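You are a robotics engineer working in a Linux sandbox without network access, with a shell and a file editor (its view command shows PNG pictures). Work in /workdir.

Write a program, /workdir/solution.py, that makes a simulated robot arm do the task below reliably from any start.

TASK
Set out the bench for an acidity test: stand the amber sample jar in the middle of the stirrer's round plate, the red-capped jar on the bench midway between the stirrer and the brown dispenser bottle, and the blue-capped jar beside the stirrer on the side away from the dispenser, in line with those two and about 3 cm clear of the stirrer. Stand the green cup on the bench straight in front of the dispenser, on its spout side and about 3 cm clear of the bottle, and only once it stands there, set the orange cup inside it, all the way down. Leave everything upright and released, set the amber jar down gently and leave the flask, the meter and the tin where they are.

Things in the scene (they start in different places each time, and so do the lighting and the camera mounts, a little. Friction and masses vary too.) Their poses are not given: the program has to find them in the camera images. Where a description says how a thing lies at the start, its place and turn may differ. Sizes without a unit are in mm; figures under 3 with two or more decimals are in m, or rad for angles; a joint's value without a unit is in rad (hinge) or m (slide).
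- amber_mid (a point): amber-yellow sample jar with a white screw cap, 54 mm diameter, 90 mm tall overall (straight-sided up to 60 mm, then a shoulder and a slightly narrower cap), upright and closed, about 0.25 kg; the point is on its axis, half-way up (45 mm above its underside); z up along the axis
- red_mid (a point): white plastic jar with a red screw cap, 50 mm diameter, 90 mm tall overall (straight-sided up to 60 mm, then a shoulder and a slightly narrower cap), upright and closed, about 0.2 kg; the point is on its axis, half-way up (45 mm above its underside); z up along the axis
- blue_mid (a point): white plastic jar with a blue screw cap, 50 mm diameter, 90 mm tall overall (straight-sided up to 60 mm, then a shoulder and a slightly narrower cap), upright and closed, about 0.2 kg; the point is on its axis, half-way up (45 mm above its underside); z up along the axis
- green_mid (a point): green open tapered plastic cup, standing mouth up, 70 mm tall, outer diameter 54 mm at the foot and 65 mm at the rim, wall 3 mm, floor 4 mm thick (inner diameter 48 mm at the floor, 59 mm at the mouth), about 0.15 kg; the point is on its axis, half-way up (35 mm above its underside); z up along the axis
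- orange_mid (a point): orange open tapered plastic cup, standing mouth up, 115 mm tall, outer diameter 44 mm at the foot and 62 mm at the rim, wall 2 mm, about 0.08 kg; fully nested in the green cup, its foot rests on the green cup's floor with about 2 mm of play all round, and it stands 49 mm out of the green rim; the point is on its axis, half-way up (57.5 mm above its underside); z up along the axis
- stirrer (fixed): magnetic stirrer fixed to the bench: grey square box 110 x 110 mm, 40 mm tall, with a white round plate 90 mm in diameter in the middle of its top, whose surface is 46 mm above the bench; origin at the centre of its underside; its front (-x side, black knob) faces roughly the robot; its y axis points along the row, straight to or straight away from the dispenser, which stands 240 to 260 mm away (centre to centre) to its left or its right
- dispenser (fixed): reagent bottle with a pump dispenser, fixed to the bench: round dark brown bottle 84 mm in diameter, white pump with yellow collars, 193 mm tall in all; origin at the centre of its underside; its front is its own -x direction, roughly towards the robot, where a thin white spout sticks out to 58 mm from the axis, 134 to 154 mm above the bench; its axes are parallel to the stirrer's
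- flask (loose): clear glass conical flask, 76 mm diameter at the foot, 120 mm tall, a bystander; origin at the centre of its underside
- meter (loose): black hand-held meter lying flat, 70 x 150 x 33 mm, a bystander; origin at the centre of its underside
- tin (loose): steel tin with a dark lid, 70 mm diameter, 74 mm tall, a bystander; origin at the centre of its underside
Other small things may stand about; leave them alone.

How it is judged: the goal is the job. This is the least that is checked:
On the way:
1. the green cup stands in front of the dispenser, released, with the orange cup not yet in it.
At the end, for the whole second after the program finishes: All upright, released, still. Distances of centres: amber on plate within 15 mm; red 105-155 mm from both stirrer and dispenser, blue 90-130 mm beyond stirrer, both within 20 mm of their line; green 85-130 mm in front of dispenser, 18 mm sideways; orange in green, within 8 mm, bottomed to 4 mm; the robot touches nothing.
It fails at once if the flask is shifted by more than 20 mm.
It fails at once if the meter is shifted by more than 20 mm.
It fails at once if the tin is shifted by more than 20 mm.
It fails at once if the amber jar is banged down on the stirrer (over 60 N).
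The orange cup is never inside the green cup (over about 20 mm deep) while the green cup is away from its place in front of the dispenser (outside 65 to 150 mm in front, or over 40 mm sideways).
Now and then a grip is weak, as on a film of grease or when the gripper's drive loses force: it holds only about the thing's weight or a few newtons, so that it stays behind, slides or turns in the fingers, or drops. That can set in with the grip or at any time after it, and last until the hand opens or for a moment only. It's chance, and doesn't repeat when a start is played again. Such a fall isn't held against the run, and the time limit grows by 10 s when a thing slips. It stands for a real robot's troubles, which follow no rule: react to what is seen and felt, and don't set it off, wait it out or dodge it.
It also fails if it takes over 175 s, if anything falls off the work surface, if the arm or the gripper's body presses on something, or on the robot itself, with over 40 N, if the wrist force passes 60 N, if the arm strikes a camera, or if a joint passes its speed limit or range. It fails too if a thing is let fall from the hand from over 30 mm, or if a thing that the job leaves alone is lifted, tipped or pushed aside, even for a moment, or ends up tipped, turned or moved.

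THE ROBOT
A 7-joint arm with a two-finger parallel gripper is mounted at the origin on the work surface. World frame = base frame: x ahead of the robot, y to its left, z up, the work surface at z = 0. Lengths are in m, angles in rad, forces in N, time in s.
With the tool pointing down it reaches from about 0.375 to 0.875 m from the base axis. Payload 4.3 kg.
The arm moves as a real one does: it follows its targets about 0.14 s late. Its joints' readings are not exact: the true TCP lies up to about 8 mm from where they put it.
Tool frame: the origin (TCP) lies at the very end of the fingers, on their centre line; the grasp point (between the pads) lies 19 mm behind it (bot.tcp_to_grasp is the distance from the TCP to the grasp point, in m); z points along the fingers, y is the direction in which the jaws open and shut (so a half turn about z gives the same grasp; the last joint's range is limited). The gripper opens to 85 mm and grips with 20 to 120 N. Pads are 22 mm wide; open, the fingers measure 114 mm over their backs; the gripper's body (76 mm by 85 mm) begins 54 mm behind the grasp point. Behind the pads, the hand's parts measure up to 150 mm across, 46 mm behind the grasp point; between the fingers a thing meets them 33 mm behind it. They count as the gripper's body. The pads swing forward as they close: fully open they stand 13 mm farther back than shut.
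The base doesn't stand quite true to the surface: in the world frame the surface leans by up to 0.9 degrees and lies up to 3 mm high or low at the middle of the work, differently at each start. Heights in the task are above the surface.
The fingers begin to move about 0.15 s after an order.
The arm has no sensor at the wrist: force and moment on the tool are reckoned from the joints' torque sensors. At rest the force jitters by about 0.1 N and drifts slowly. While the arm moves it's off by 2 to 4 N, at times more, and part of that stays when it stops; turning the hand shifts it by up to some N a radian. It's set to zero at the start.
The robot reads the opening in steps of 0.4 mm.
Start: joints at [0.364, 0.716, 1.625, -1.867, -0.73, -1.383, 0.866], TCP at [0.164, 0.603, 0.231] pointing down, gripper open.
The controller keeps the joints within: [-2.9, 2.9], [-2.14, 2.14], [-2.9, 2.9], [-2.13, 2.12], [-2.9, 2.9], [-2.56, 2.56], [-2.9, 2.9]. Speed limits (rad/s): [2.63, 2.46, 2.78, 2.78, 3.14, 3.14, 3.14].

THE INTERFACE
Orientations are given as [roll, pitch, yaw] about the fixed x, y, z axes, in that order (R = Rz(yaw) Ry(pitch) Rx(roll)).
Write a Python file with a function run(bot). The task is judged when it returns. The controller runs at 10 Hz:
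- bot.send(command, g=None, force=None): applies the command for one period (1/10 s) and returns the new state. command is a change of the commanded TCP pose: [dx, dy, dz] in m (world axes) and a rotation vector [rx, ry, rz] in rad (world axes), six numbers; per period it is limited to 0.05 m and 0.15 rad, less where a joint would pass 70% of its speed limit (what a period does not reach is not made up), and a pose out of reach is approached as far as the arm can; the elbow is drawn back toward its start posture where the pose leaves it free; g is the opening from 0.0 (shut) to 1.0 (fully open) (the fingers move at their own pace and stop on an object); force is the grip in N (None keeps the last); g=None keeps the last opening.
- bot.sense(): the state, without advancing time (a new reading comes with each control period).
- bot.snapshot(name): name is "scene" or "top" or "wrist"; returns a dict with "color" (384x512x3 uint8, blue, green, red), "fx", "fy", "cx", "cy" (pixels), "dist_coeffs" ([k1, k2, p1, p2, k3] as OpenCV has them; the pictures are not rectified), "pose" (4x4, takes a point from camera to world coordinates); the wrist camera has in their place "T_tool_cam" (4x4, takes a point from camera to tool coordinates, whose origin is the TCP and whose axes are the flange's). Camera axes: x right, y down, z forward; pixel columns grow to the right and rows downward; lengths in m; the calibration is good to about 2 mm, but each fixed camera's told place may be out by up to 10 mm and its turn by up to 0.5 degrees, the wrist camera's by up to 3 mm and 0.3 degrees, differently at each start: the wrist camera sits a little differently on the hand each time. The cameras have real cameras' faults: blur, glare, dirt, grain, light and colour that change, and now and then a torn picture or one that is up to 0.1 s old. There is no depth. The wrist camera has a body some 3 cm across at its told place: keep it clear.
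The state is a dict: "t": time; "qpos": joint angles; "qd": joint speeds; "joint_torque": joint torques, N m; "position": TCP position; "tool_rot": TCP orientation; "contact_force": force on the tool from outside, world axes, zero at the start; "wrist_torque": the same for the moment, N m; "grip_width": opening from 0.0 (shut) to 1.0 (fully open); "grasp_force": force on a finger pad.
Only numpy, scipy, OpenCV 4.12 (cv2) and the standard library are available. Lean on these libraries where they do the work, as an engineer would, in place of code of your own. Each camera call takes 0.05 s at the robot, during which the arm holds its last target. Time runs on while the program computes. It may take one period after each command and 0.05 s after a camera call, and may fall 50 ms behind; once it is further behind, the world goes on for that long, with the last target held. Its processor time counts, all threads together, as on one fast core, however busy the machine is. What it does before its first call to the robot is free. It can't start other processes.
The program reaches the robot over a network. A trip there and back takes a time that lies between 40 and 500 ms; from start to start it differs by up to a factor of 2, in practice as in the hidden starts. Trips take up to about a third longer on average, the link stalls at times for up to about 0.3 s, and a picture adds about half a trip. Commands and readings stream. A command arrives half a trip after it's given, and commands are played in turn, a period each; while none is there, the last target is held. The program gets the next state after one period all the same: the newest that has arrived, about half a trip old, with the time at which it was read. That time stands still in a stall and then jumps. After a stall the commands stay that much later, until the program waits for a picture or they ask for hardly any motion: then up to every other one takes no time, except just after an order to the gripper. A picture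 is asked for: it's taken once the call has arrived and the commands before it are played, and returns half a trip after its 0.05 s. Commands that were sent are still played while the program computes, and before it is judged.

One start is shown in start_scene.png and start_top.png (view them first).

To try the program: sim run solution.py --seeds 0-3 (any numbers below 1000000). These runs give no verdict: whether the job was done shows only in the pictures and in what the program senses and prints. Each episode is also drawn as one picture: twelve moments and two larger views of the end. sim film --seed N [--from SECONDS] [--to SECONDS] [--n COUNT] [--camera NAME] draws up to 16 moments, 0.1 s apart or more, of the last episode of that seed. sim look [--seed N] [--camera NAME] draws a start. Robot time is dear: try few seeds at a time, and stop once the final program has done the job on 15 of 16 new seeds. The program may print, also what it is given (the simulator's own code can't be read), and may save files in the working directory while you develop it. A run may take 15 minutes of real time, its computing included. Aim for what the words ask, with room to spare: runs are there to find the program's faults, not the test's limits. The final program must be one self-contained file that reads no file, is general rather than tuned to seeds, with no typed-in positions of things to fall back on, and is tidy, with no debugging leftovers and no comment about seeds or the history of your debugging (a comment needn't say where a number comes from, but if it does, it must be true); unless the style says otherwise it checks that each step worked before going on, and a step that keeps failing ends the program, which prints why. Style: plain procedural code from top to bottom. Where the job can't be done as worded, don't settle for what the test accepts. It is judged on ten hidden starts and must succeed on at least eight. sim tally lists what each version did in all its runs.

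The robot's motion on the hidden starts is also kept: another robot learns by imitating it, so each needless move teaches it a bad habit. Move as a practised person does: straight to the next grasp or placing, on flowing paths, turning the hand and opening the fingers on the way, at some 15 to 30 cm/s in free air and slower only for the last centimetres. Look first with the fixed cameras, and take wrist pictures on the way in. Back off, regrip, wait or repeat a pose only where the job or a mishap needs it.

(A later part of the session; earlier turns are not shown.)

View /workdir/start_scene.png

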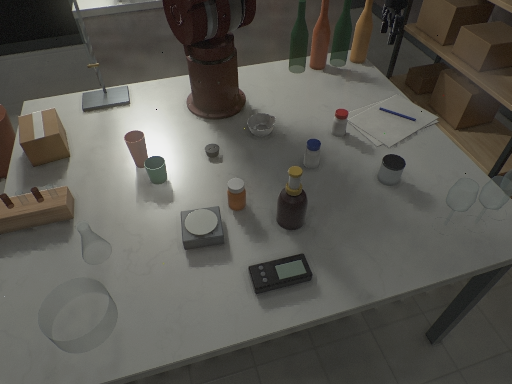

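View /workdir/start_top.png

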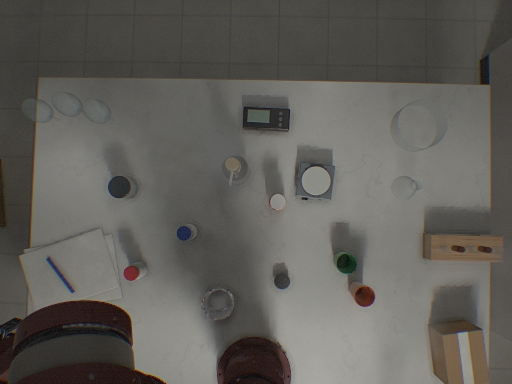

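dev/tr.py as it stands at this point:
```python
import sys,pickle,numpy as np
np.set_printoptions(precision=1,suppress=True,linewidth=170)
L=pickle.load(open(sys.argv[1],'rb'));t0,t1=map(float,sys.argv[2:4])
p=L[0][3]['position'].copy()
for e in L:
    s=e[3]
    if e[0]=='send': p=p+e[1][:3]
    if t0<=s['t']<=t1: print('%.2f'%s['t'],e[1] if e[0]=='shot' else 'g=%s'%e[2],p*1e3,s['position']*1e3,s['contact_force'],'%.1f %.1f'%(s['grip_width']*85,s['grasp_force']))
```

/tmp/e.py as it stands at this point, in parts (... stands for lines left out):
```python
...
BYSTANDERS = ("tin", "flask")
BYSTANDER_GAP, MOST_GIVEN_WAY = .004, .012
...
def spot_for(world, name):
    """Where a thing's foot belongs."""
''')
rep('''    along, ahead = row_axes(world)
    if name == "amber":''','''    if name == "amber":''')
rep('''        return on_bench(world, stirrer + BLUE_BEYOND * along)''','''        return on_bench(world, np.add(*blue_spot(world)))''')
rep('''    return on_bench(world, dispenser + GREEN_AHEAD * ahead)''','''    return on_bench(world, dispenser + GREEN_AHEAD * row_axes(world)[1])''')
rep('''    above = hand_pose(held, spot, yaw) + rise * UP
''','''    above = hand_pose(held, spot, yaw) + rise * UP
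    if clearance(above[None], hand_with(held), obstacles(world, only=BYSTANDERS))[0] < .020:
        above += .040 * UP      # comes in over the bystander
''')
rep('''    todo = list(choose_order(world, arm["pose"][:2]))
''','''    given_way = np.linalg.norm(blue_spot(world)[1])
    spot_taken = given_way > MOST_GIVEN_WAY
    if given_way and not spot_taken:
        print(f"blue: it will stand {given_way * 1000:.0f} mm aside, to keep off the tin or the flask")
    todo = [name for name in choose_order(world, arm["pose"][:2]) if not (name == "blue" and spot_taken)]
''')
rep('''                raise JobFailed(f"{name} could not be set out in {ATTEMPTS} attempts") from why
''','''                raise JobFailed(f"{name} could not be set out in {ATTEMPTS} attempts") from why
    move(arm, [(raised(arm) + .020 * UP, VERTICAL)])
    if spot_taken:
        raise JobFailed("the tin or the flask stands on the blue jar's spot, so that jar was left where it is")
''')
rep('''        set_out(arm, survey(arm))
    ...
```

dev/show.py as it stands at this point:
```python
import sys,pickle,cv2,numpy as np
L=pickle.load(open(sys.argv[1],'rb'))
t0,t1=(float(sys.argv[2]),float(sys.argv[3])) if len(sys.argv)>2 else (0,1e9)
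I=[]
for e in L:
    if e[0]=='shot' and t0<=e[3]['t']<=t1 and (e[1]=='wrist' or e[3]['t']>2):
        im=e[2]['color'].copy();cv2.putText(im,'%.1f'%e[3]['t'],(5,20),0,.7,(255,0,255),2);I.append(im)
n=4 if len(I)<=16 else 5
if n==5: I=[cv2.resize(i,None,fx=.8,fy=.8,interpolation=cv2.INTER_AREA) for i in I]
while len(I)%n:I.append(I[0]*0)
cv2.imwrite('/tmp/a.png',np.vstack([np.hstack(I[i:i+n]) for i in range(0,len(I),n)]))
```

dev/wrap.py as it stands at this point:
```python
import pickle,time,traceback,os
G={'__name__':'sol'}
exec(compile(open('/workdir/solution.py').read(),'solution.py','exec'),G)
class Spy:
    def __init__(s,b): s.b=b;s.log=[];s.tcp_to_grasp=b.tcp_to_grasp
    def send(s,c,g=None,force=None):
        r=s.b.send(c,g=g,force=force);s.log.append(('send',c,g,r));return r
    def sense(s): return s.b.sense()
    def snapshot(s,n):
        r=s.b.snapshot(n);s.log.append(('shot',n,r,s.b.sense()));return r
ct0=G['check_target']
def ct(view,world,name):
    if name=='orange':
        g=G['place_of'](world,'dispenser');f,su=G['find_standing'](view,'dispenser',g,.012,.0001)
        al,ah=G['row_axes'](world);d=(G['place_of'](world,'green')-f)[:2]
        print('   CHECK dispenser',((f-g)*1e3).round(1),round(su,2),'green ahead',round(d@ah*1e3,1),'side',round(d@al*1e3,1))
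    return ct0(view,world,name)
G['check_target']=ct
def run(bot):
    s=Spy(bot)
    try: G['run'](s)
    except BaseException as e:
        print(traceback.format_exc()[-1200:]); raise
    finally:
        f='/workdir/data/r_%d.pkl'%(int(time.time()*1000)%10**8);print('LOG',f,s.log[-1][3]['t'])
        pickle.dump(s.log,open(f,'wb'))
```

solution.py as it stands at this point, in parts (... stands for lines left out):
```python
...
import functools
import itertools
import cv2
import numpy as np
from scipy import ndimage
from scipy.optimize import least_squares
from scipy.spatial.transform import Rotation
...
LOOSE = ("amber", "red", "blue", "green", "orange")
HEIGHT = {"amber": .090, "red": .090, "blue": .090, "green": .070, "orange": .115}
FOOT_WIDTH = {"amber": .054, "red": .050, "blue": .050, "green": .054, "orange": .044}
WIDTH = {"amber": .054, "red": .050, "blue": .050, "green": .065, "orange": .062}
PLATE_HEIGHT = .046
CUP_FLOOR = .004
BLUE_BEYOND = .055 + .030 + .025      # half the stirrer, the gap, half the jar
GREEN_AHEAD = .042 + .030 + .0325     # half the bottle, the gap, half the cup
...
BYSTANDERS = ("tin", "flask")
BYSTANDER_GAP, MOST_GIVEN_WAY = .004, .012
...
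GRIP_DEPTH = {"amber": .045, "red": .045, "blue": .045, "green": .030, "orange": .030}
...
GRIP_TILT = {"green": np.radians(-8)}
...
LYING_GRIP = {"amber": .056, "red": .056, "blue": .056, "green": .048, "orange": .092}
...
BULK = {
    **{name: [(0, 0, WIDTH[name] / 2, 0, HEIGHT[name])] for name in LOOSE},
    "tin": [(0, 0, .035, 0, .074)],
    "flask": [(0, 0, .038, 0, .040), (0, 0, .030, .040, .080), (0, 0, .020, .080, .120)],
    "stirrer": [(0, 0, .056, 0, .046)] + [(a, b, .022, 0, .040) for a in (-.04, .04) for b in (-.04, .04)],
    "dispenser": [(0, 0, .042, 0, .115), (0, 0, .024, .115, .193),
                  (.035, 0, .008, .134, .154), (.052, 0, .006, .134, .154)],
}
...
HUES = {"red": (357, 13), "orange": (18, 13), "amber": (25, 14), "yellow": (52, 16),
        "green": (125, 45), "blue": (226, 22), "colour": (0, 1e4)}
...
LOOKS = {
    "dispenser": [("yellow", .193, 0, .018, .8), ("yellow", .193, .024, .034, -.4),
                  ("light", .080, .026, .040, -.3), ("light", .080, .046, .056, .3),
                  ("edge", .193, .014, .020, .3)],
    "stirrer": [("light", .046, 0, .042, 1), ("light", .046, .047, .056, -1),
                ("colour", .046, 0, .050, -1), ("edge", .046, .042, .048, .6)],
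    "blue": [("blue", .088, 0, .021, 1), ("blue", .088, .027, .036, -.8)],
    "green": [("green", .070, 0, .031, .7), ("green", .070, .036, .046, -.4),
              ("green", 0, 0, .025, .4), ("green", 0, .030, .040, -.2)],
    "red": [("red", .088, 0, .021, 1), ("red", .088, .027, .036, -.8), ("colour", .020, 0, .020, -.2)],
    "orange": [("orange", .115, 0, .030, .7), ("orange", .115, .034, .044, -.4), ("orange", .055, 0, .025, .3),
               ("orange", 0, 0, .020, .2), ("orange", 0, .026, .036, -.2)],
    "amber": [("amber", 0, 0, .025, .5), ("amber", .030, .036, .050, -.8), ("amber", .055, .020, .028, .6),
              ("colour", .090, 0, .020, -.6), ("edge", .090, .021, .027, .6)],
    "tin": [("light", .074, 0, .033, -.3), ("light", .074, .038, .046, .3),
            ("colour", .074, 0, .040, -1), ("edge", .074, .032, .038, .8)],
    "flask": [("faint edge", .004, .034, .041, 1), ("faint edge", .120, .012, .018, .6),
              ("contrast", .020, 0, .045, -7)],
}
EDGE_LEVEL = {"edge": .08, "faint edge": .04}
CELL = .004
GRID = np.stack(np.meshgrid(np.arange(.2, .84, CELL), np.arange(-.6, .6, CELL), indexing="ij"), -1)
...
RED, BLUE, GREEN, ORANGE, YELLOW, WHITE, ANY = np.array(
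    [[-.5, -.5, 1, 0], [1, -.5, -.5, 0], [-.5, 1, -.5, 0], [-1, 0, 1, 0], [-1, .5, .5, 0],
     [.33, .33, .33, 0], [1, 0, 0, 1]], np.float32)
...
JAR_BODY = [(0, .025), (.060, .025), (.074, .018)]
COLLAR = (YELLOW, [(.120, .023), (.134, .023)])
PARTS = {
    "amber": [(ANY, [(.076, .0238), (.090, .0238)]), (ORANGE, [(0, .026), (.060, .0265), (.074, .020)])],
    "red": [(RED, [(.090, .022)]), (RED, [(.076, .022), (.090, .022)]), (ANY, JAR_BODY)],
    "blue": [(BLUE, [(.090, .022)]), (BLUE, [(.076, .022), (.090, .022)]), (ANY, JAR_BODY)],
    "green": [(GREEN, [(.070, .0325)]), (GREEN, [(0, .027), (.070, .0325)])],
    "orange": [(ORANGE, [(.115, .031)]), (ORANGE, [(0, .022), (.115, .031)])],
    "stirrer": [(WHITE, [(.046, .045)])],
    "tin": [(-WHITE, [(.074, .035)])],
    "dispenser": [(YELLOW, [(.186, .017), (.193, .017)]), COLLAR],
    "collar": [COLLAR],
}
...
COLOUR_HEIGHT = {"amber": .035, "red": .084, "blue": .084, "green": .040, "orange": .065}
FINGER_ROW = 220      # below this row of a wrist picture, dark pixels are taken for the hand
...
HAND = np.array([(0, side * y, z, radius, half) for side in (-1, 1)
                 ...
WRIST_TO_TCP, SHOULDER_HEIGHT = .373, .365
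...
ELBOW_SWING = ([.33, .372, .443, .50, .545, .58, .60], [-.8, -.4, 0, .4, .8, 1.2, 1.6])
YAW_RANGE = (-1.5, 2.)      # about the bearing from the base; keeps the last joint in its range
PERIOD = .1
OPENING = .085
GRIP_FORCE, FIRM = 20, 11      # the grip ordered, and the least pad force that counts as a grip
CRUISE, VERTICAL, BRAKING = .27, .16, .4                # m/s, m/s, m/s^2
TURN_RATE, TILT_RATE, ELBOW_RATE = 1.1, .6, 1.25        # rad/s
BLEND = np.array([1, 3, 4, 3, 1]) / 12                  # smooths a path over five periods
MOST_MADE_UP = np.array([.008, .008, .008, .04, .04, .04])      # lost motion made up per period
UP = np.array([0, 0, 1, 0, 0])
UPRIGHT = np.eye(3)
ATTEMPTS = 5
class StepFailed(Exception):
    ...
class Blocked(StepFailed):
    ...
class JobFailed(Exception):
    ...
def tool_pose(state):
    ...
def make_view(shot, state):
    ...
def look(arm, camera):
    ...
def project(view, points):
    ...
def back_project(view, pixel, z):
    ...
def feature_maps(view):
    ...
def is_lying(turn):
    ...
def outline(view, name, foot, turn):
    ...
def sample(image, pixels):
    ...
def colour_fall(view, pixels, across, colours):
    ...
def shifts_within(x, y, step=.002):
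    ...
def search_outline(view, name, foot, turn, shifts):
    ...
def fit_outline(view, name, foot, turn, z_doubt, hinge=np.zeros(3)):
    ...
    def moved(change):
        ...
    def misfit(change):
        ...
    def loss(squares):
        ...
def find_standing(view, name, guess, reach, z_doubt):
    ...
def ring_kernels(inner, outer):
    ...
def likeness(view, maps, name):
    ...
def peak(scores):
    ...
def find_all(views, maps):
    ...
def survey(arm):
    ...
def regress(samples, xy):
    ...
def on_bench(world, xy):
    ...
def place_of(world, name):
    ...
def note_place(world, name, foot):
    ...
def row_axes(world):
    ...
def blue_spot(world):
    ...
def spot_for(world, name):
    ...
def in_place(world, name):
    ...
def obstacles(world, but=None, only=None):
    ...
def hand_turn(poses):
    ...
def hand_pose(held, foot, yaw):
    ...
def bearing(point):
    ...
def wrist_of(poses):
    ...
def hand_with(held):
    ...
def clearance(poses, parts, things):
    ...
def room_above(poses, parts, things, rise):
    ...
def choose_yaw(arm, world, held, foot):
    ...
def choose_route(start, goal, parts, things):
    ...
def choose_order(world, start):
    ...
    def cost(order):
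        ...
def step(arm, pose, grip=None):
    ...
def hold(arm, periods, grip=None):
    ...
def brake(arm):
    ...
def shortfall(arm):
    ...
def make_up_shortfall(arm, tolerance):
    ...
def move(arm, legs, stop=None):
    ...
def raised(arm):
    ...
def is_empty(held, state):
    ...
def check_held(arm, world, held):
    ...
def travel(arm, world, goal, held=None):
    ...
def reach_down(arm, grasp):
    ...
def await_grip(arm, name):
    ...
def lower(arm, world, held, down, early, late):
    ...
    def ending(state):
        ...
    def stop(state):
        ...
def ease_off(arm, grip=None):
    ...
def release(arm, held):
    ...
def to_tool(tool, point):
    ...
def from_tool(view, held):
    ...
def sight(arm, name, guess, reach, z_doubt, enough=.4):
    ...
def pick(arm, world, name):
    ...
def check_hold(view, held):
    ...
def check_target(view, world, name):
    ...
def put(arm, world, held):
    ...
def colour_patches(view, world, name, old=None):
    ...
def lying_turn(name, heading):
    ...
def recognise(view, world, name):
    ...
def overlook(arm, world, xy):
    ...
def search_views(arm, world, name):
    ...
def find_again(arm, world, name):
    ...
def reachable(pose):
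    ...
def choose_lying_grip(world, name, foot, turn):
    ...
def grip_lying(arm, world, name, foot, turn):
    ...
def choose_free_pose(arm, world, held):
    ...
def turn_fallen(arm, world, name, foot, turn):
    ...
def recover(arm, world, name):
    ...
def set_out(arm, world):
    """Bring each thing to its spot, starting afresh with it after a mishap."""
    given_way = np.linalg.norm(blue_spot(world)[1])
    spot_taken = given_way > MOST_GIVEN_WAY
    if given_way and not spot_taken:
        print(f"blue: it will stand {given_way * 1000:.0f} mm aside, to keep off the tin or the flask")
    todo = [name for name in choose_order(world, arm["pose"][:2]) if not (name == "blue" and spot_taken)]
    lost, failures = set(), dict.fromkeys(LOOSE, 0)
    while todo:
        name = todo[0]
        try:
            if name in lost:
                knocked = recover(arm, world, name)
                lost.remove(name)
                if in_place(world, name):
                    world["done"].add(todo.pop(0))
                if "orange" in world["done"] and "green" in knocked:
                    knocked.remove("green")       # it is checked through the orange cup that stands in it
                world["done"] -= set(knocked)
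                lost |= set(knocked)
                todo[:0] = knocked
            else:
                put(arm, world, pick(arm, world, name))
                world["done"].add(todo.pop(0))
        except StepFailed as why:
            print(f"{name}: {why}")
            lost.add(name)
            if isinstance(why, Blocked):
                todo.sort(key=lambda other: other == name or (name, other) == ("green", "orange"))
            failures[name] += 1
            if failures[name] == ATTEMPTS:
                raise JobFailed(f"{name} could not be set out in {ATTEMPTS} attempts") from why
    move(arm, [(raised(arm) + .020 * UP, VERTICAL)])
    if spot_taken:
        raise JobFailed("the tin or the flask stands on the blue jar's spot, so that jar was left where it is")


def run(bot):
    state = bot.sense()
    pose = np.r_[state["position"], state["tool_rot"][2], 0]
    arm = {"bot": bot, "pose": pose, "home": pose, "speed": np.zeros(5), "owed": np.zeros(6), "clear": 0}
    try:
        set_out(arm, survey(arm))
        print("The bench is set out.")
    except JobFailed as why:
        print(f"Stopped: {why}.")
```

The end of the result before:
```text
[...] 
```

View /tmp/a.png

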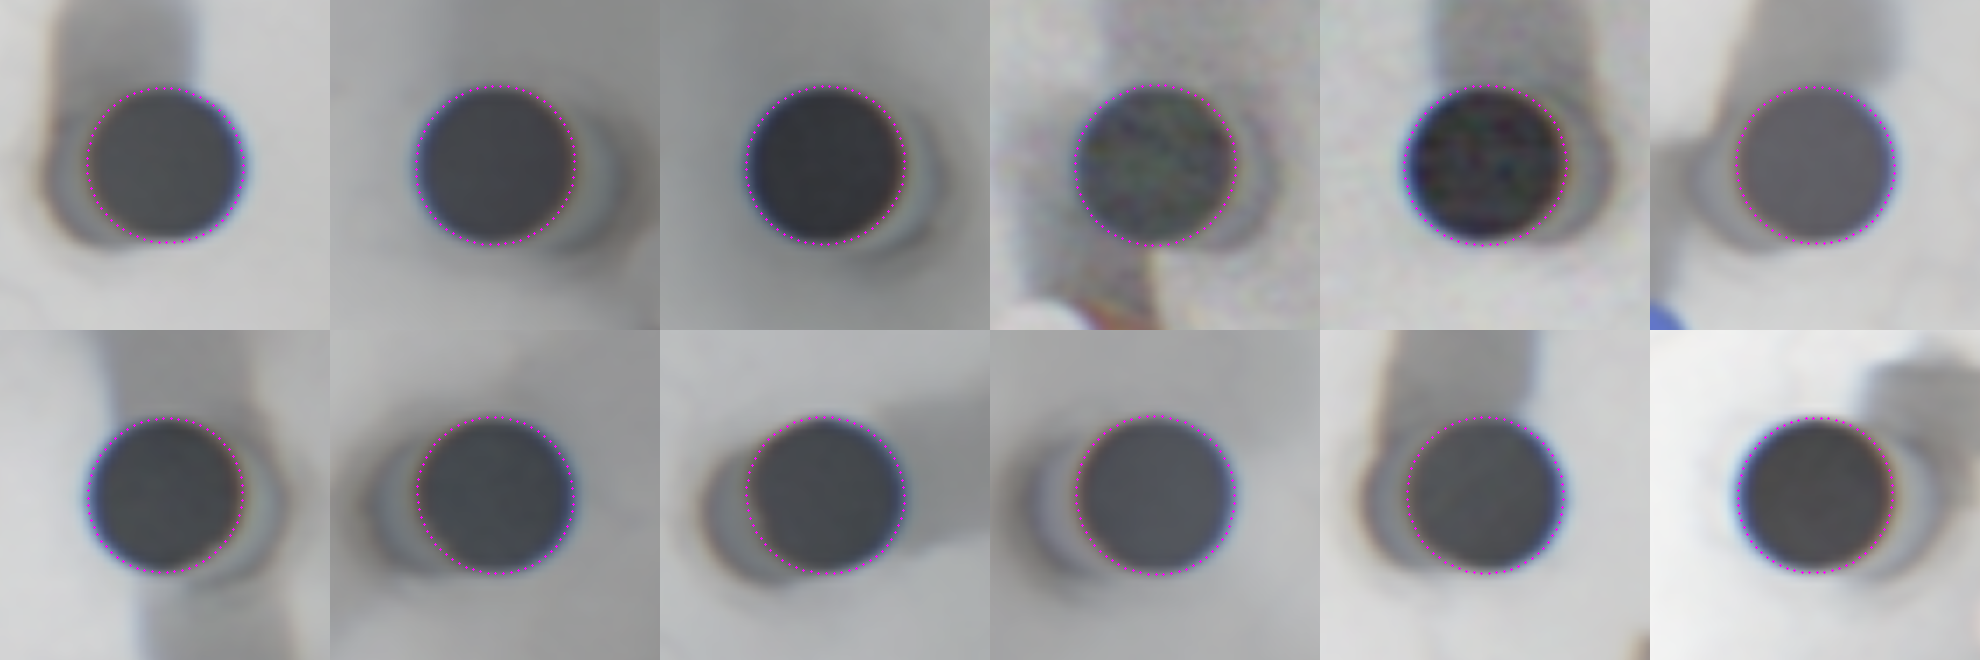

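```bash
cd /workdir && cat > /tmp/e.py <<'E'
exec(open('dev/ed.py').read())
between('''    given_way = np.linalg.norm(blue_spot''','''    lost, failures = set()''','''    given_way = np.linalg.norm(blue_spot(world)[1])
    if given_way > MOST_GIVEN_WAY:
        raise JobFailed("the tin or the flask stands on the blue jar's spot and may not be moved")
    if given_way:
        print(f"blue: it will stand {given_way * 1000:.0f} mm aside, to keep off the tin or the flask")
    todo = list(choose_order(world, arm["pose"][:2]))
''')
rep('''    if spot_taken:
        raise JobFailed("the tin or the flask stands on the blue jar's spot, so that jar was left where it is")
''','')
done()
E
python3 /tmp/e.py
sed "s/^class Spy:/G['MOST_GIVEN_WAY']=.03\nclass Spy:/" dev/wrap.py > dev/wrap2.py
sim run dev/wrap2.py --seeds 201,119 2>&1 | cut -c1-170
```

```text
seed 201: ran (55.2 s, 0.69 s of it while the program computed)
  peaks (forces smoothed over 0.04 s; joint_speed as a share of its limit): {'wrist_N': 30.15, 'joint_speed': 0.56}
  printed:
    blue: it will stand 15 mm aside, to keep off the tin or the flask
       CHECK dispenser [-3.2 -4.2  0.1] 0.6 green ahead 103.9 side 0.6
    The bench is set out.
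    LOG /workdir/data/r_19368708.pkl 53.7833
seed 119: ran (52.68 s, 0.81 s of it while the program computed)
  peaks (forces smoothed over 0.04 s; joint_speed as a share of its limit): {'wrist_N': 37.5, 'joint_speed': 0.65}
  printed:
       CHECK dispenser [-1.4  0.5  0.1] 0.54 green ahead 103.4 side -3.3
    The bench is set out.
    LOG /workdir/data/r_19376172.pkl 51.2667
seed 119 drawn, picture: /workdir/pics/film_94_119.png
seed 201 drawn, picture: /workdir/pics/film_94_201.png
2 run
```

```bash
cd /workdir && sim film --seed 201 --from 47 --to 55.2 --n 12 --camera wrist; python3 dev/tr.py data/r_19368708.pkl 47.5 53 | cut -c1-120 | awk 'NR%2'
```

View /workdir/pics/film_94_201.png

```text
picture: /workdir/pics/part_3_201.png
47.55 g=None [505.7 228.7 158.3] [436.5 145.1 157.2] [ 0.4 -1.  -1.8] 48.5 21.2
47.74 g=None [544.9 265.6 158.6] [466.4 186.7 158.8] [ 0.8 -1.3 -2.4] 48.5 21.2
47.95 g=None [583.4 298.7 157.8] [502.4 232.1 160. ] [ 2.1 -0.7 -0. ] 48.5 21.2
48.00 g=None [613.6 323.5 155.8] [511.8 241.7 160.3] [ 2.3 -0.5 -0.9] 48.5 21.2
48.36 g=None [631.3 337.7 152.8] [581.5 302.5 159.8] [ 2.1  0.2 -1.5] 48.5 21.2
48.55 g=None [637.6 342.7 150.2] [609.8 326.3 157.3] [ 1.4 -0.4 -0.9] 48.5 21.2
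48.75 g=None [638.2 343.2 149.7] [627.1 340.4 154.1] [ 1.8 -1.  -1.2] 48.5 21.2
49.21 wrist [638.2 343.2 149.7] [637.6 346.8 154.3] [ 1.  -1.1 -0.8] 48.5 21.2
49.40 g=None [638.5 343.7 146.2] [637.7 344.7 152.3] [ 1.1 -0.6 -0.7] 48.5 21.2
49.61 g=None [639.1 344.6 130.3] [639.1 344.1 148.6] [ 1.9 -1.3 -0.1] 48.5 21.2
49.81 g=None [639.3 344.9 107. ] [637.5 343.7 135.5] [ 2.3 -1.2  1.3] 48.5 21.2
50.00 g=None [639.3 344.9  83. ] [639.2 343.1 112.6] [ 2.8 -1.6 -0.8] 48.5 21.2
50.21 g=None [639.3 344.9  62.1] [638.2 344.6  89.6] [ 1.9 -0.9  0. ] 48.5 21.2
50.42 g=None [639.3 344.9  51.9] [639.6 344.8  68.7] [ 1.3 -1.5 -0.7] 48.5 21.2
50.61 g=None [639.3 344.9  49.6] [638.4 344.8  53.8] [ 0.9 -0.9 -1.8] 48.5 21.2
50.81 g=None [639.3 344.9  49. ] [640.4 347.2  50.8] [ 1.3 -1.2 -1.2] 48.5 21.2
51.01 g=None [639.3 344.9  48.4] [640.  345.7  50.5] [ 1.3 -1.1 -1.3] 48.5 21.2
51.21 g=None [639.3 344.9  47.8] [639.5 345.2  49.1] [ 1.6 -1.1 -1.3] 48.5 21.2
51.41 g=None [639.3 344.9  47.2] [639.3 345.1  48.3] [ 1.6 -1.2 -1.2] 48.5 21.2
51.62 g=None [639.3 344.9  46.6] [639.3 345.1  47.7] [ 1.4 -1.4 -1.1] 48.5 21.2
51.81 g=None [639.3 344.9  46. ] [639.3 345.   47.1] [ 1.4 -1.2 -0.9] 48.5 21.2
52.01 g=None [639.3 344.9  45.4] [639.3 345.   46.5] [ 1.3 -1.5  0.8] 48.5 21.3
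52.21 g=1 [639.3 344.9  47.4] [639.5 345.   46.3] [ 0.2 -3.5 10.8] 48.5 22.2
52.28 g=None [639.3 344.9  47.4] [639.6 345.   46.2] [-0.6 -4.  14.3] 48.5 22.5
52.78 wrist [639.3 344.9  47.4] [639.4 344.9  47.8] [ 1.5 -1.6  0.9] 85.1 0.0
52.98 g=None [639.3 344.9  54.1] [639.  345.2  47.5] [ 1.5 -1.3  0.6] 85.1 0.0
```

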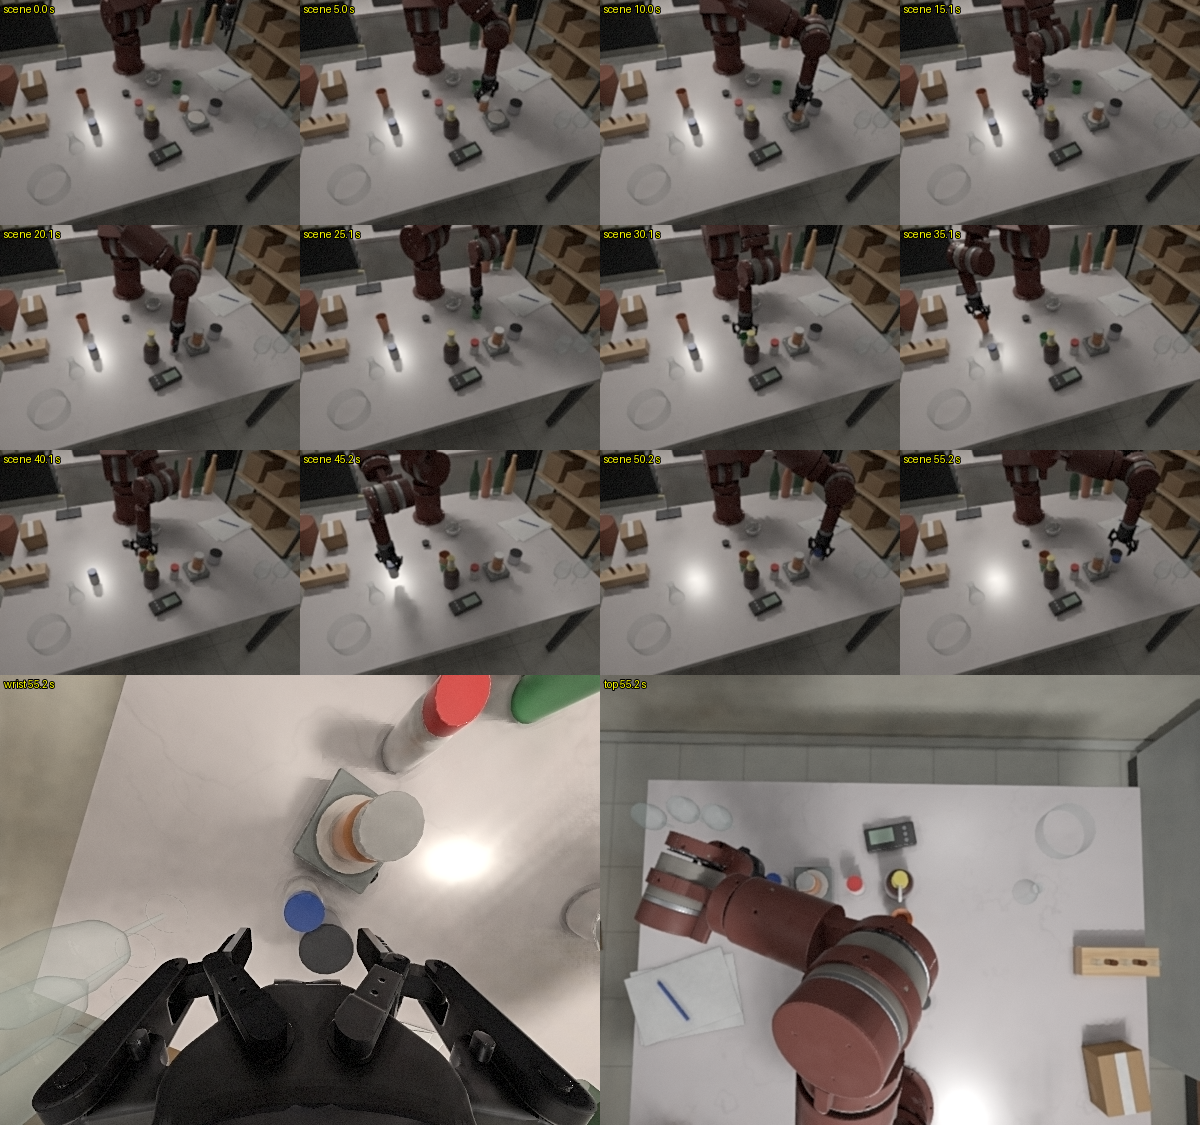

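```bash
cd /workdir && awk 'length>120{print FNR": "length}' solution.py; md5sum solution.py; sim run solution.py --seeds 300-307 2>&1 | cut -c1-170
```

```text
134e2a1fd4f79276796bd78898c26c35  solution.py
seed 300: ran (53.68 s, 1.59 s of it while the program computed)
  peaks (forces smoothed over 0.04 s; joint_speed as a share of its limit): {'wrist_N': 29.29, 'joint_speed': 0.53}
  printed:
    The bench is set out.
seed 301: ran (49.77 s, 1.26 s of it while the program computed)
  peaks (forces smoothed over 0.04 s; joint_speed as a share of its limit): {'wrist_N': 29.32, 'joint_speed': 0.64}
  printed:
    The bench is set out.
seed 302: ran (53.19 s, 0.88 s of it while the program computed)
  peaks (forces smoothed over 0.04 s; joint_speed as a share of its limit): {'wrist_N': 33.09, 'joint_speed': 0.64}
  printed:
    The bench is set out.
seed 303: ran (58.06 s, 1.3 s of it while the program computed)
  peaks (forces smoothed over 0.04 s; joint_speed as a share of its limit): {'wrist_N': 31.53, 'joint_speed': 0.5}
  printed:
    amber: it slipped out of the hand
    The bench is set out.
seed 304: ran (53.84 s, 0.95 s of it while the program computed)
  peaks (forces smoothed over 0.04 s; joint_speed as a share of its limit): {'wrist_N': 30.64, 'joint_speed': 0.63}
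  printed:
    The bench is set out.
seed 305: ran (53.66 s, 0.83 s of it while the program computed)
  peaks (forces smoothed over 0.04 s; joint_speed as a share of its limit): {'wrist_N': 41.07, 'joint_speed': 0.52}
  printed:
    The bench is set out.
seed 306: ran (51.21 s, 0.73 s of it while the program computed)
  peaks (forces smoothed over 0.04 s; joint_speed as a share of its limit): {'wrist_N': 37.8, 'joint_speed': 0.61}
  printed:
    The bench is set out.
seed 307: ran (55.8 s, 1.22 s of it while the program computed)
  peaks (forces smoothed over 0.04 s; joint_speed as a share of its limit): {'wrist_N': 41.33, 'joint_speed': 0.57}
  printed:
    The bench is set out.
seed 300 drawn, picture: /workdir/pics/film_102_300.png
seed 301 drawn, picture: /workdir/pics/film_102_301.png
seed 302 drawn, picture: /workdir/pics/film_102_302.png
seed 303 drawn, picture: /workdir/pics/film_102_303.png
seed 304 drawn, picture: /workdir/pics/film_102_304.png
seed 305 drawn, picture: /workdir/pics/film_102_305.png
seed 306 drawn, picture: /workdir/pics/film_102_306.png
seed 307 drawn, picture: /workdir/pics/film_102_307.png
8 run
```

```bash
cd /workdir && cat > /tmp/m.py <<'E'
import sys,glob,cv2,numpy as np
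T=[]
for s in sys.argv[1:]:
    im=cv2.imread(sorted(glob.glob('/workdir/pics/film_*_%s.png'%s))[-1])
    a=cv2.resize(im[0:225,0:300],(400,300),interpolation=cv2.INTER_CUBIC);b=cv2.resize(im[450:675,900:1200],(400,300),interpolation=cv2.INTER_CUBIC)
    t=np.hstack([a[:,40:360],b[:,40:360],cv2.resize(im[675:,:600],(400,300),interpolation=cv2.INTER_AREA)[:,40:360]]);cv2.putText(t,s,(5,290),0,.8,(0,0,255),2);T.append(t)
cv2.imwrite('/tmp/a.png',np.vstack([np.hstack(T[i:i+2]) for i in range(0,len(T),2)]))
E
python3 /tmp/m.py 300 301 302 303 304 305 306 307
```

View /tmp/a.png

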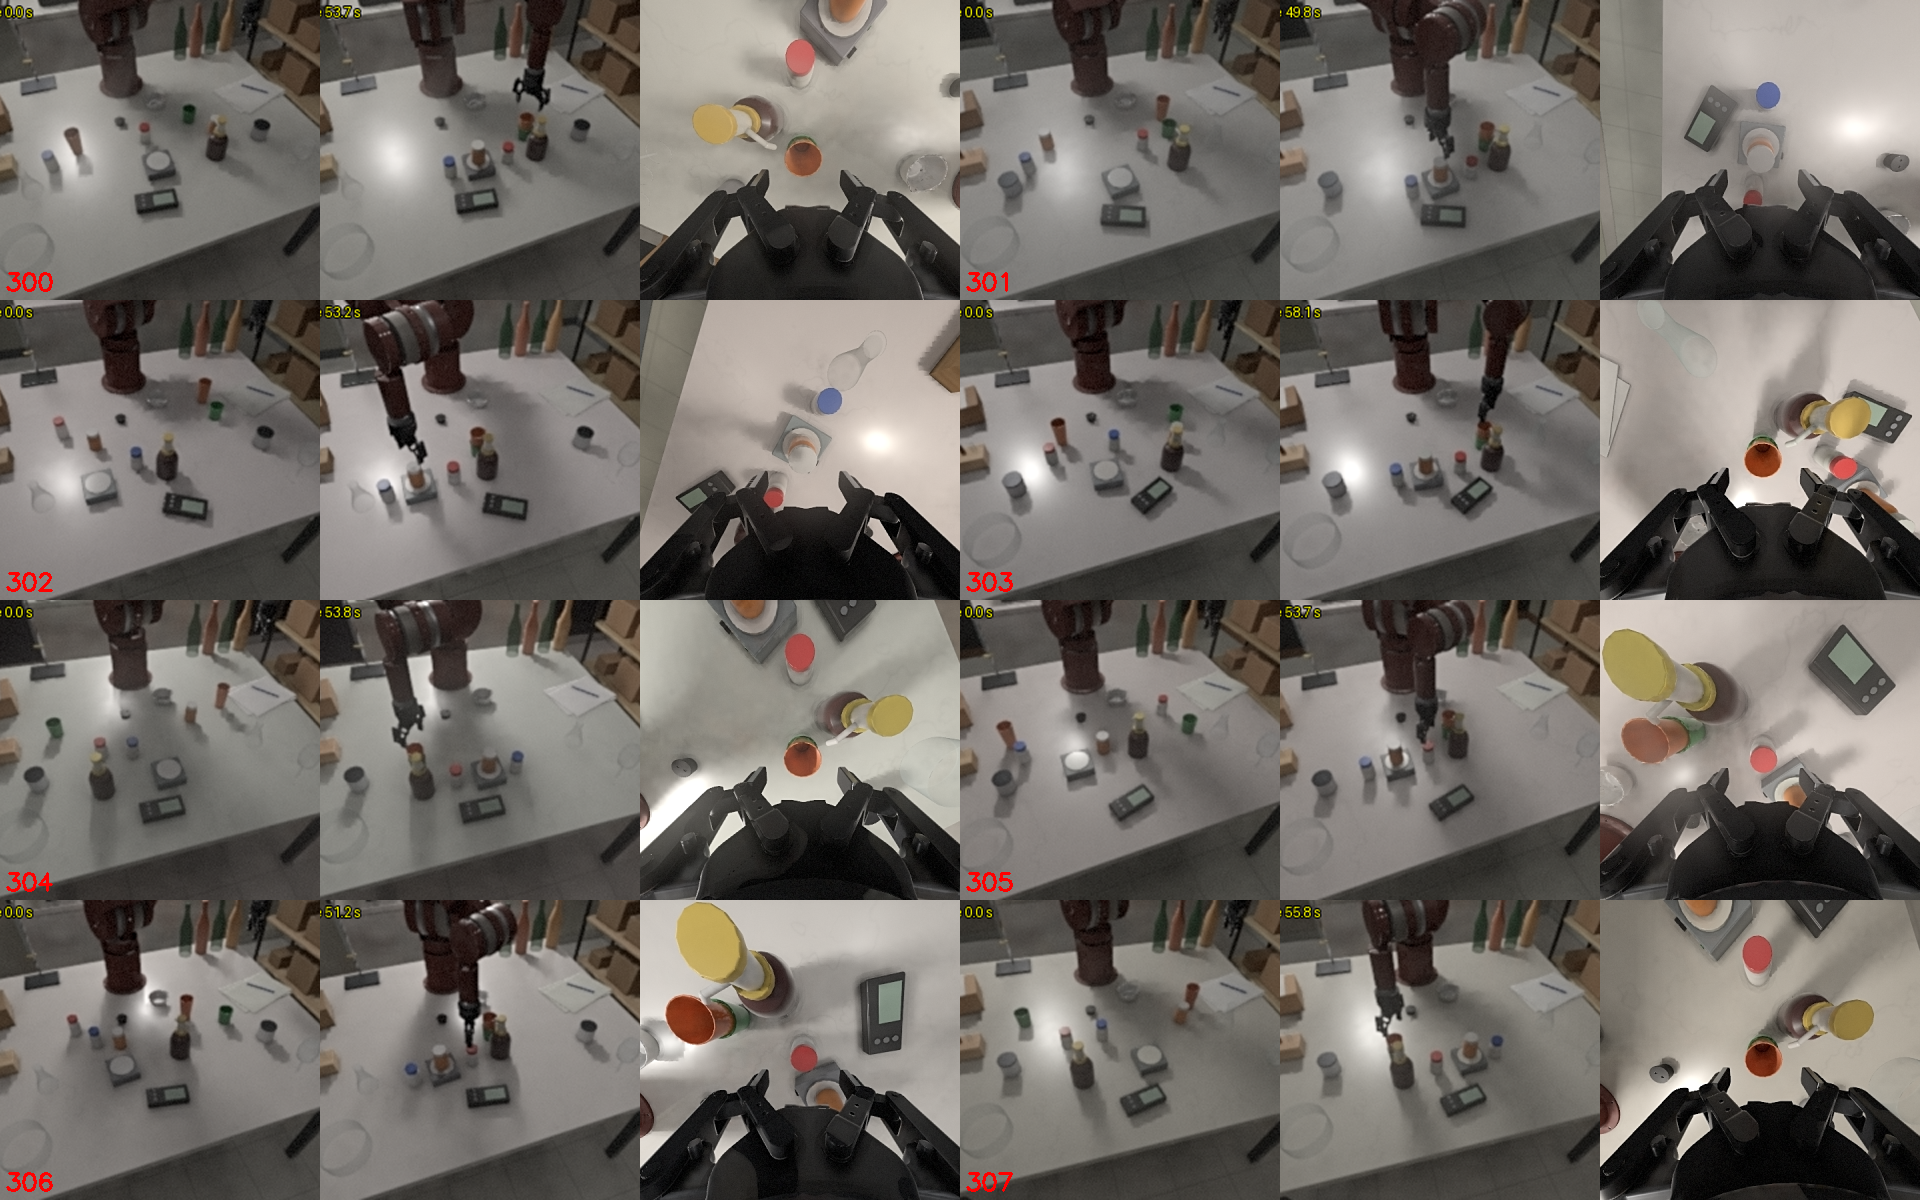

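```bash
cd /workdir && sim run solution.py --seeds 308-315 2>&1 | cut -c1-170 | grep -v drawn; python3 /tmp/m.py 308 309 310 311 312 313 314 315
```

View /tmp/a.png

```text
seed 308: ran (50.96 s, 1.05 s of it while the program computed)
  peaks (forces smoothed over 0.04 s; joint_speed as a share of its limit): {'wrist_N': 29.56, 'joint_speed': 0.63}
  printed:
    The bench is set out.
seed 309: ran (54.05 s, 0.7 s of it while the program computed)
  peaks (forces smoothed over 0.04 s; joint_speed as a share of its limit): {'wrist_N': 34.47, 'joint_speed': 0.68}
  printed:
    The bench is set out.
seed 310: ran (58.98 s, 1.59 s of it while the program computed)
  peaks (forces smoothed over 0.04 s; joint_speed as a share of its limit): {'wrist_N': 56.88, 'joint_speed': 0.61}
  printed:
    green: it slipped out of the hand
    amber: it is not standing where it was seen
    The bench is set out.
seed 311: ran (54.57 s, 0.81 s of it while the program computed)
  peaks (forces smoothed over 0.04 s; joint_speed as a share of its limit): {'wrist_N': 42.21, 'joint_speed': 0.58}
  printed:
    The bench is set out.
seed 312: ran (53.29 s, 1.17 s of it while the program computed)
  peaks (forces smoothed over 0.04 s; joint_speed as a share of its limit): {'wrist_N': 36.33, 'joint_speed': 0.48}
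  printed:
    The bench is set out.
seed 313: ran (79.99 s, 3.12 s of it while the program computed)
  peaks (forces smoothed over 0.04 s; joint_speed as a share of its limit): {'wrist_N': 31.33, 'joint_speed': 0.6}
  printed:
    amber: it slipped out of the hand
    amber: it is nowhere to be seen
    The bench is set out.
seed 314: ran (52.01 s, 0.78 s of it while the program computed)
  peaks (forces smoothed over 0.04 s; joint_speed as a share of its limit): {'wrist_N': 53.32, 'joint_speed': 0.64}
  printed:
    The bench is set out.
seed 315: ran (54.23 s, 1.19 s of it while the program computed)
  peaks (forces smoothed over 0.04 s; joint_speed as a share of its limit): {'wrist_N': 29.24, 'joint_speed': 0.6}
  printed:
    The bench is set out.
8 run
```

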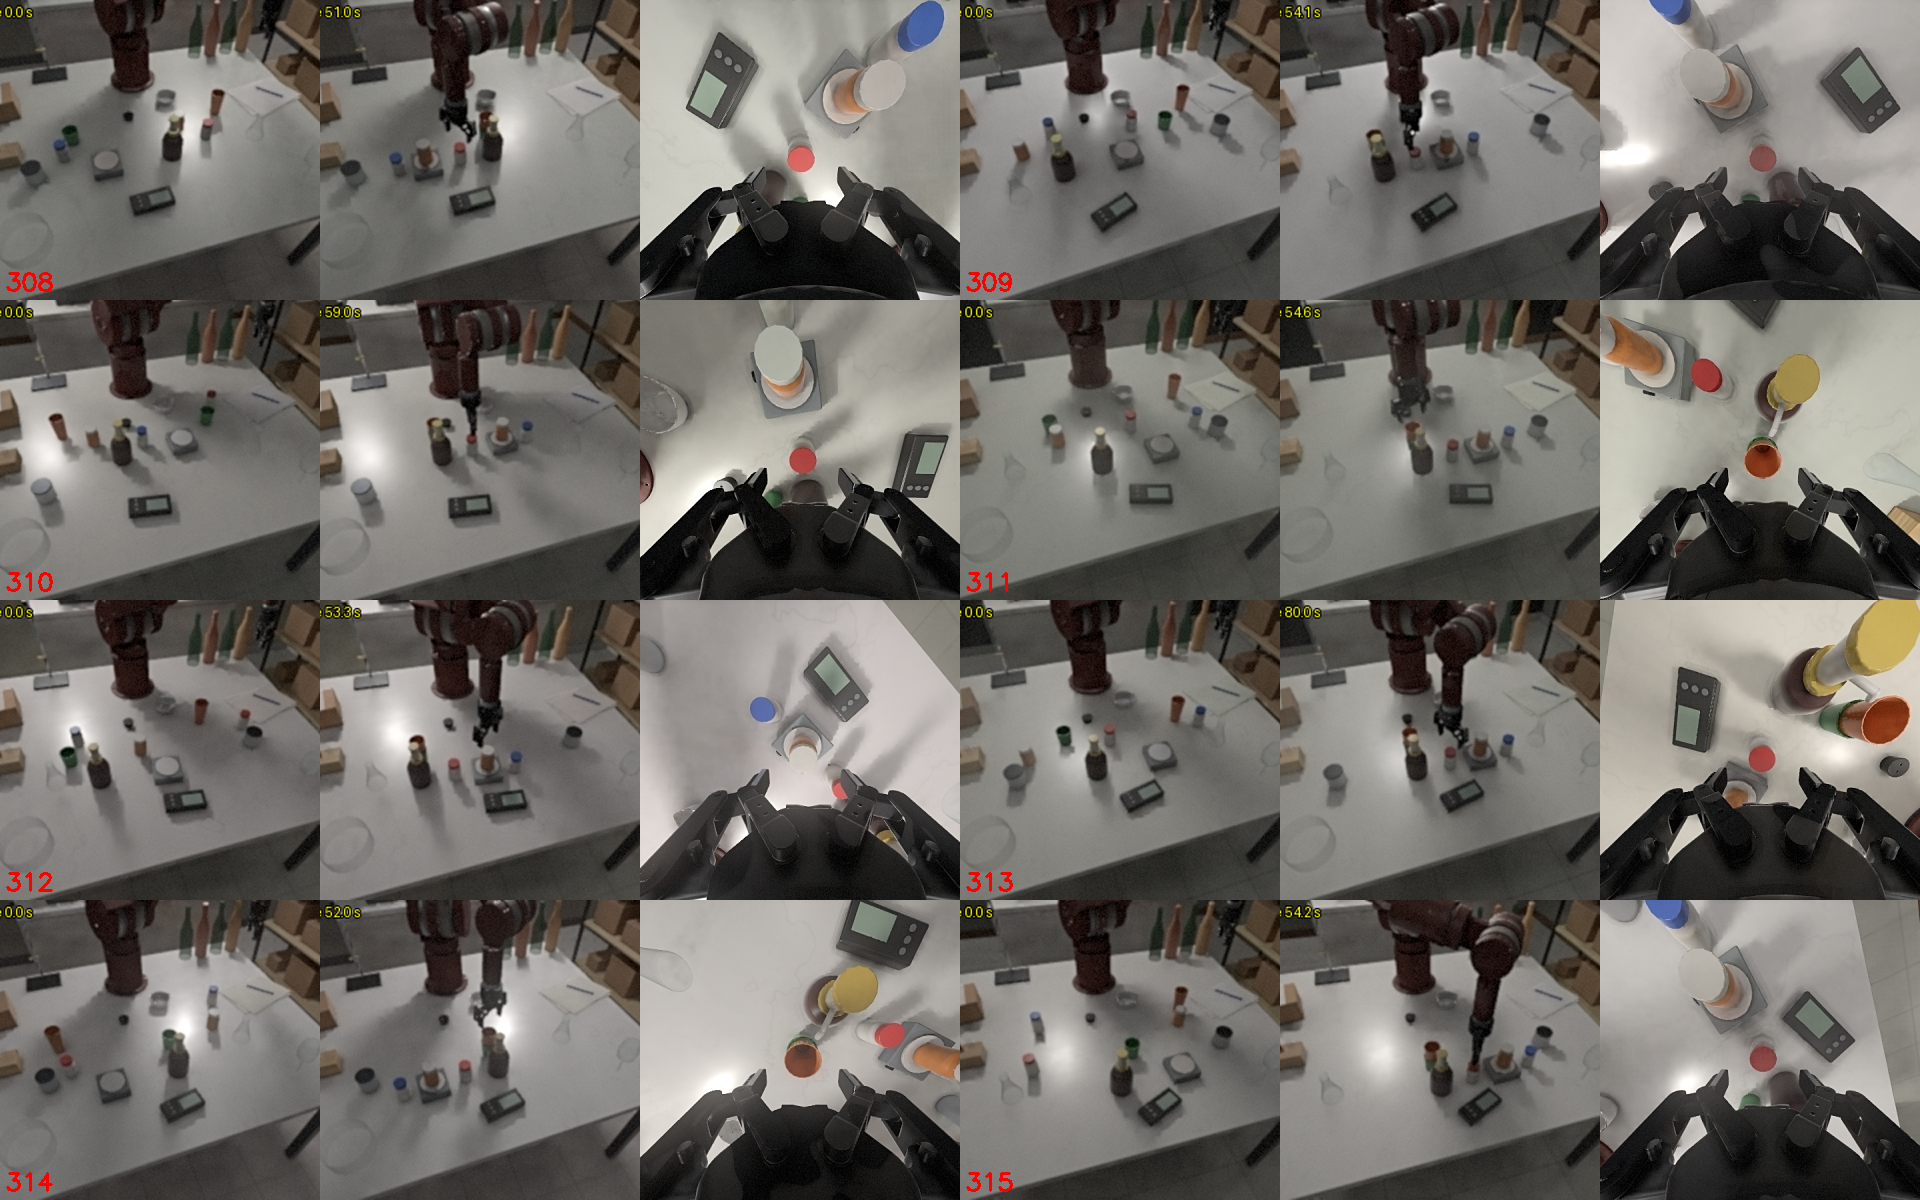

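```bash
cd /workdir && cp solution.py dev/solution_16of16.py && python3 - <<'E'
s=open('dev/wrap.py').read()
s=s.replace("def run(bot):","""def hook(n,fmt):
    f=G[n]
    def g(*a,**k):
        r=f(*a,**k);print('  ',n,fmt(a,r));return r
    G[n]=g
import numpy as np
hook('find_standing',lambda a,r:(a[1],(a[2]*1e3).round(),((r[0]-a[2])*1e3).round(1),round(r[1],2)) if 'x' else '')
hook('check_hold',lambda a,r:round(r*1e3,1))
hook('lower',lambda a,r:(round(a[0]['bot'].sense()['t'],1),r[0],round(r[1]*1e3,1),'early',round(a[4]*1e3,1)))
def run(bot):""")
s=s.replace("        pickle.dump","        F=[(np.linalg.norm(e[3]['contact_force']),e[3]['t']) for e in s.log];print('MAXF',max(F))\n        pickle.dump")
open('dev/wrap3.py','w').write(s)
E
cp pics/film_*_310.png /tmp/f310.png; cp pics/film_*_313.png /tmp/f313.png
sim film --seed 313 --from 4 --to 34 --n 16 --camera wrist; sim run dev/wrap3.py --seeds 310,314 2>&1 | sed 's/np.float64//g;s/array//g' | cut -c1-150
```

```text
picture: /workdir/pics/part_4_313.png
seed 310: ran (49.09 s, 0.54 s of it while the program computed)
  peaks (forces smoothed over 0.04 s; joint_speed as a share of its limit): {'wrist_N': 51.16, 'joint_speed': 0.61}
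  printed:
       find_standing ('dispenser', ([ 508., -128.,    0.]), ([-2.2, -6.7, -0. ]), (0.82))
       find_standing ('stirrer', ([496., 120.,   0.]), ([-0.1,  0.8, -0. ]), (1.0))
       find_standing ('blue', ([448., -36.,   0.]), ([ 0.4, -0.8, -0. ]), (1.0))
       find_standing ('green', ([384., 280.,   0.]), ([ 3.1, -7.2,  0. ]), (0.63))
       find_standing ('red', ([292., 332.,   0.]), ([-0.2,  2.8, -0. ]), (0.88))
       find_standing ('orange', ([ 312., -364.,    0.]), ([ 2.6,  1. , -0. ]), (0.85))
       find_standing ('amber', ([ 384., -236.,    0.]), ([ 1.8, -2.3, -0. ]), (0.66))
       find_standing ('tin', ([ 616., -432.,    0.]), ([ 2.4, -0.1, -0. ]), (1.0))
       find_standing ('green', ([387., 273.,   0.]), ([-7.3, 11.8, -6. ]), (1.0))
       find_standing ('green', ([380., 285.,  -6.]), ([-0.6, -0.3,  0.7]), (0.58))
       check_hold 0.0
       find_standing ('collar', ([ 498., -123.,   -5.]), ([13.2, -9.2,  0. ]), (0.31))
       lower (10.1, 'touch', (5.5), 'early', (7.8))
       find_standing ('green', ([ 407., -137.,   -5.]), ([-0.1,  1.1,  6.1]), (0.62))
       find_standing ('orange', ([ 321., -362.,    2.]), ([-9.6, -4.7,  3. ]), (0.76))
       find_standing ('orange', ([ 312., -367.,    5.]), ([-0.6,  0.5,  0.7]), (0.66))
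       check_hold 0.0
       find_standing ('dispenser', ([ 511., -133.,   -5.]), ([-2.5, -0. ,  0.1]), (0.52))
       CHECK dispenser [-2.5 -0.   0.1] 0.52 green ahead 102.4 side 0.8
       find_standing ('green', ([ 406., -136.,    1.]), ([ 2. ,  0.4, -0. ]), (0.56))
       lower (18.4, 'touch', (1.3), 'early', (2.2))
       find_standing ('orange', ([ 409., -135.,    5.]), ([ 0. , -0.8,  1.7]), (0.57))
       find_standing ('amber', ([ 385., -238.,    3.]), ([ 1.2,  1.5, -0.1]), (0.55))
       find_standing ('amber', ([ 387., -236.,    3.]), ([-0.7,  1.2,  0.2]), (0.66))
       check_hold 0.0
       find_standing ('stirrer', ([494., 128.,  -4.]), ([ 1. , -1.9,  2.2]), (0.67))
       lower (27.1, 'touch', (0.7), 'early', (2.5))
       find_standing ('amber', ([495., 127.,  43.]), ([-0.1, -0.1,  0.8]), (0.74))
       find_standing ('blue', ([448., -32.,  -0.]), ([-1.8, -1.4,  0.1]), (0.56))
       find_standing ('blue', ([446., -34.,  -0.]), ([-0.7, -1. , -3.5]), (0.5))
       check_hold 0.0
       find_standing ('stirrer', ([495., 127.,  -1.]), ([-7.9,  4.2, -1.8]), (0.12))
       lower (36.7, 'touch', (-2.0), 'early', (2.5))
       find_standing ('blue', ([491., 236.,  -5.]), ([-0.2,  1. ,  1.1]), (0.56))
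       find_standing ('red', ([284., 346.,  -6.]), ([-0.6, -0.5,  1.4]), (0.8))
       find_standing ('red', ([283., 345.,  -4.]), ([-0.7,  0.1,  0.2]), (0.61))
       check_hold 0.0
       find_standing ('stirrer', ([495., 127.,  -1.]), ([-2.9, -1.8,  0.6]), (0.59))
       lower (45.7, 'touch', (1.1), 'early', (2.2))
       find_standing ('red', ([502.,  -4.,  -2.]), ([-0.2,  0.8,  1.9]), (0.61))
    The bench is set out.
    LOG /workdir/data/r_19940260.pkl 47.7167
    MAXF ((50.577305705313776), 46.15)
seed 314: ran (51.62 s, 0.52 s of it while the program computed)
  peaks (forces smoothed over 0.04 s; joint_speed as a share of its limit): {'wrist_N': 33.05, 'joint_speed': 0.64}
  printed:
       find_standing ('dispenser', ([636.,  52.,   0.]), ([ 4.1,  1.3, -0. ]), (0.77))
       find_standing ('stirrer', ([ 644., -200.,    0.]), ([-1.9, -0.2, -0. ]), (1.0))
       find_standing ('blue', ([300., 356.,   0.]), ([-1.2,  0.5,  0. ]), (0.92))
       find_standing ('green', ([504.,  64.,   0.]), ([-0.5,  0.8,  0. ]), (1.0))
       find_standing ('red', ([ 524., -340.,    0.]), ([ 1.2, -1.7, -0. ]), (0.91))
       find_standing ('orange', ([ 384., -372.,    0.]), ([-1.9, -0.4, -0. ]), (0.74))
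       find_standing ('amber', ([460., 284.,   0.]), ([-2.2,  2.3, -0. ]), (0.63))
       find_standing ('tin', ([ 560., -424.,    0.]), ([-1. ,  1.6, -0. ]), (1.0))
       find_standing ('blue', ([299., 357.,   0.]), ([ 3.7, 10.3,  1.1]), (0.72))
       find_standing ('blue', ([302., 367.,   1.]), ([-0.4, -0.2,  0.5]), (0.62))
       check_hold 0.0
       find_standing ('stirrer', ([ 645., -190.,    2.]), ([  3.7, -11. ,   1.3]), (0.94))
       lower (11.7, 'touch', (-0.3), 'early', (3.8))
       find_standing ('blue', ([ 650., -311.,    3.]), ([-0.1,  1.5, -1.7]), (0.6))
       find_standing ('red', ([ 532., -343.,    3.]), ([-0.3, -1.6, -1.5]), (0.71))
       find_standing ('red', ([ 532., -344.,    1.]), ([-1.1,  0.3, -0.6]), (0.55))
       check_hold 0.0
       find_standing ('stirrer', ([ 649., -201.,    3.]), ([  2.1, -18.9,  -5.1]), (0.12))
       lower (20.9, 'touch', (-0.6), 'early', (3.0))
       find_standing ('red', ([647., -73.,   3.]), ([-0.2, -1.3, -1. ]), (0.62))
       find_standing ('green', ([508.,  69.,   2.]), ([ 3.6,  0.9, -0.9]), (1.0))
       find_standing ('green', ([512.,  69.,   1.]), ([-1.2, -0.3, -1.1]), (0.58))
       check_hold 2.0
       find_standing ('collar', ([647.,  56.,   2.]), ([ 6.5, -1. ,  0. ]), (0.45))
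       lower (29.4, 'touch', (-0.4), 'early', (2.7))
       find_standing ('green', ([546.,  55.,   1.]), ([ 0.5, -0.6, -0.7]), (0.65))
       find_standing ('amber', ([465., 293.,   1.]), ([ 0.7, -2.2,  0.3]), (0.64))
       find_standing ('amber', ([466., 291.,   2.]), ([0.7, 1.1, 1.1]), (0.56))
       check_hold 0.0
       find_standing ('stirrer', ([ 649., -201.,    3.]), ([ 3.4,  0.8, -0.4]), (0.69))
       lower (39.3, 'touch', (1.0), 'early', (1.9))
       find_standing ('amber', ([ 653., -201.,   48.]), ([-0. ,  1.2, -0.7]), (0.64))
       find_standing ('orange', ([ 386., -374.,   -0.]), ([ 2.5, -7. ,  0.3]), (0.8))
       find_standing ('orange', ([ 388., -381.,   -0.]), ([-1.2, -0.1, -0.6]), (0.62))
       check_hold 1.0
       find_standing ('dispenser', ([653.,  55.,   2.]), ([-3.2,  0.9, -0. ]), (0.53))
       CHECK dispenser [-3.2  0.9 -0. ] 0.53 green ahead 103.7 side 1.5
       find_standing ('green', ([546.,  54.,   0.]), ([ 2.2,  1.6, -0. ]), (0.5))
       lower (48.9, 'touch', (1.5), 'early', (1.8))
       find_standing ('orange', ([549.,  56.,   4.]), ([-2.3, -2.5,  0.8]), (0.54))
    The bench is set out.
    LOG /workdir/data/r_19936812.pkl 50.225
    MAXF ((34.567628308223796), 29.6833)
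seed 310 drawn, picture: /workdir/pics/film_112_310.png
seed 314 drawn, picture: /workdir/pics/film_112_314.png
2 run
```

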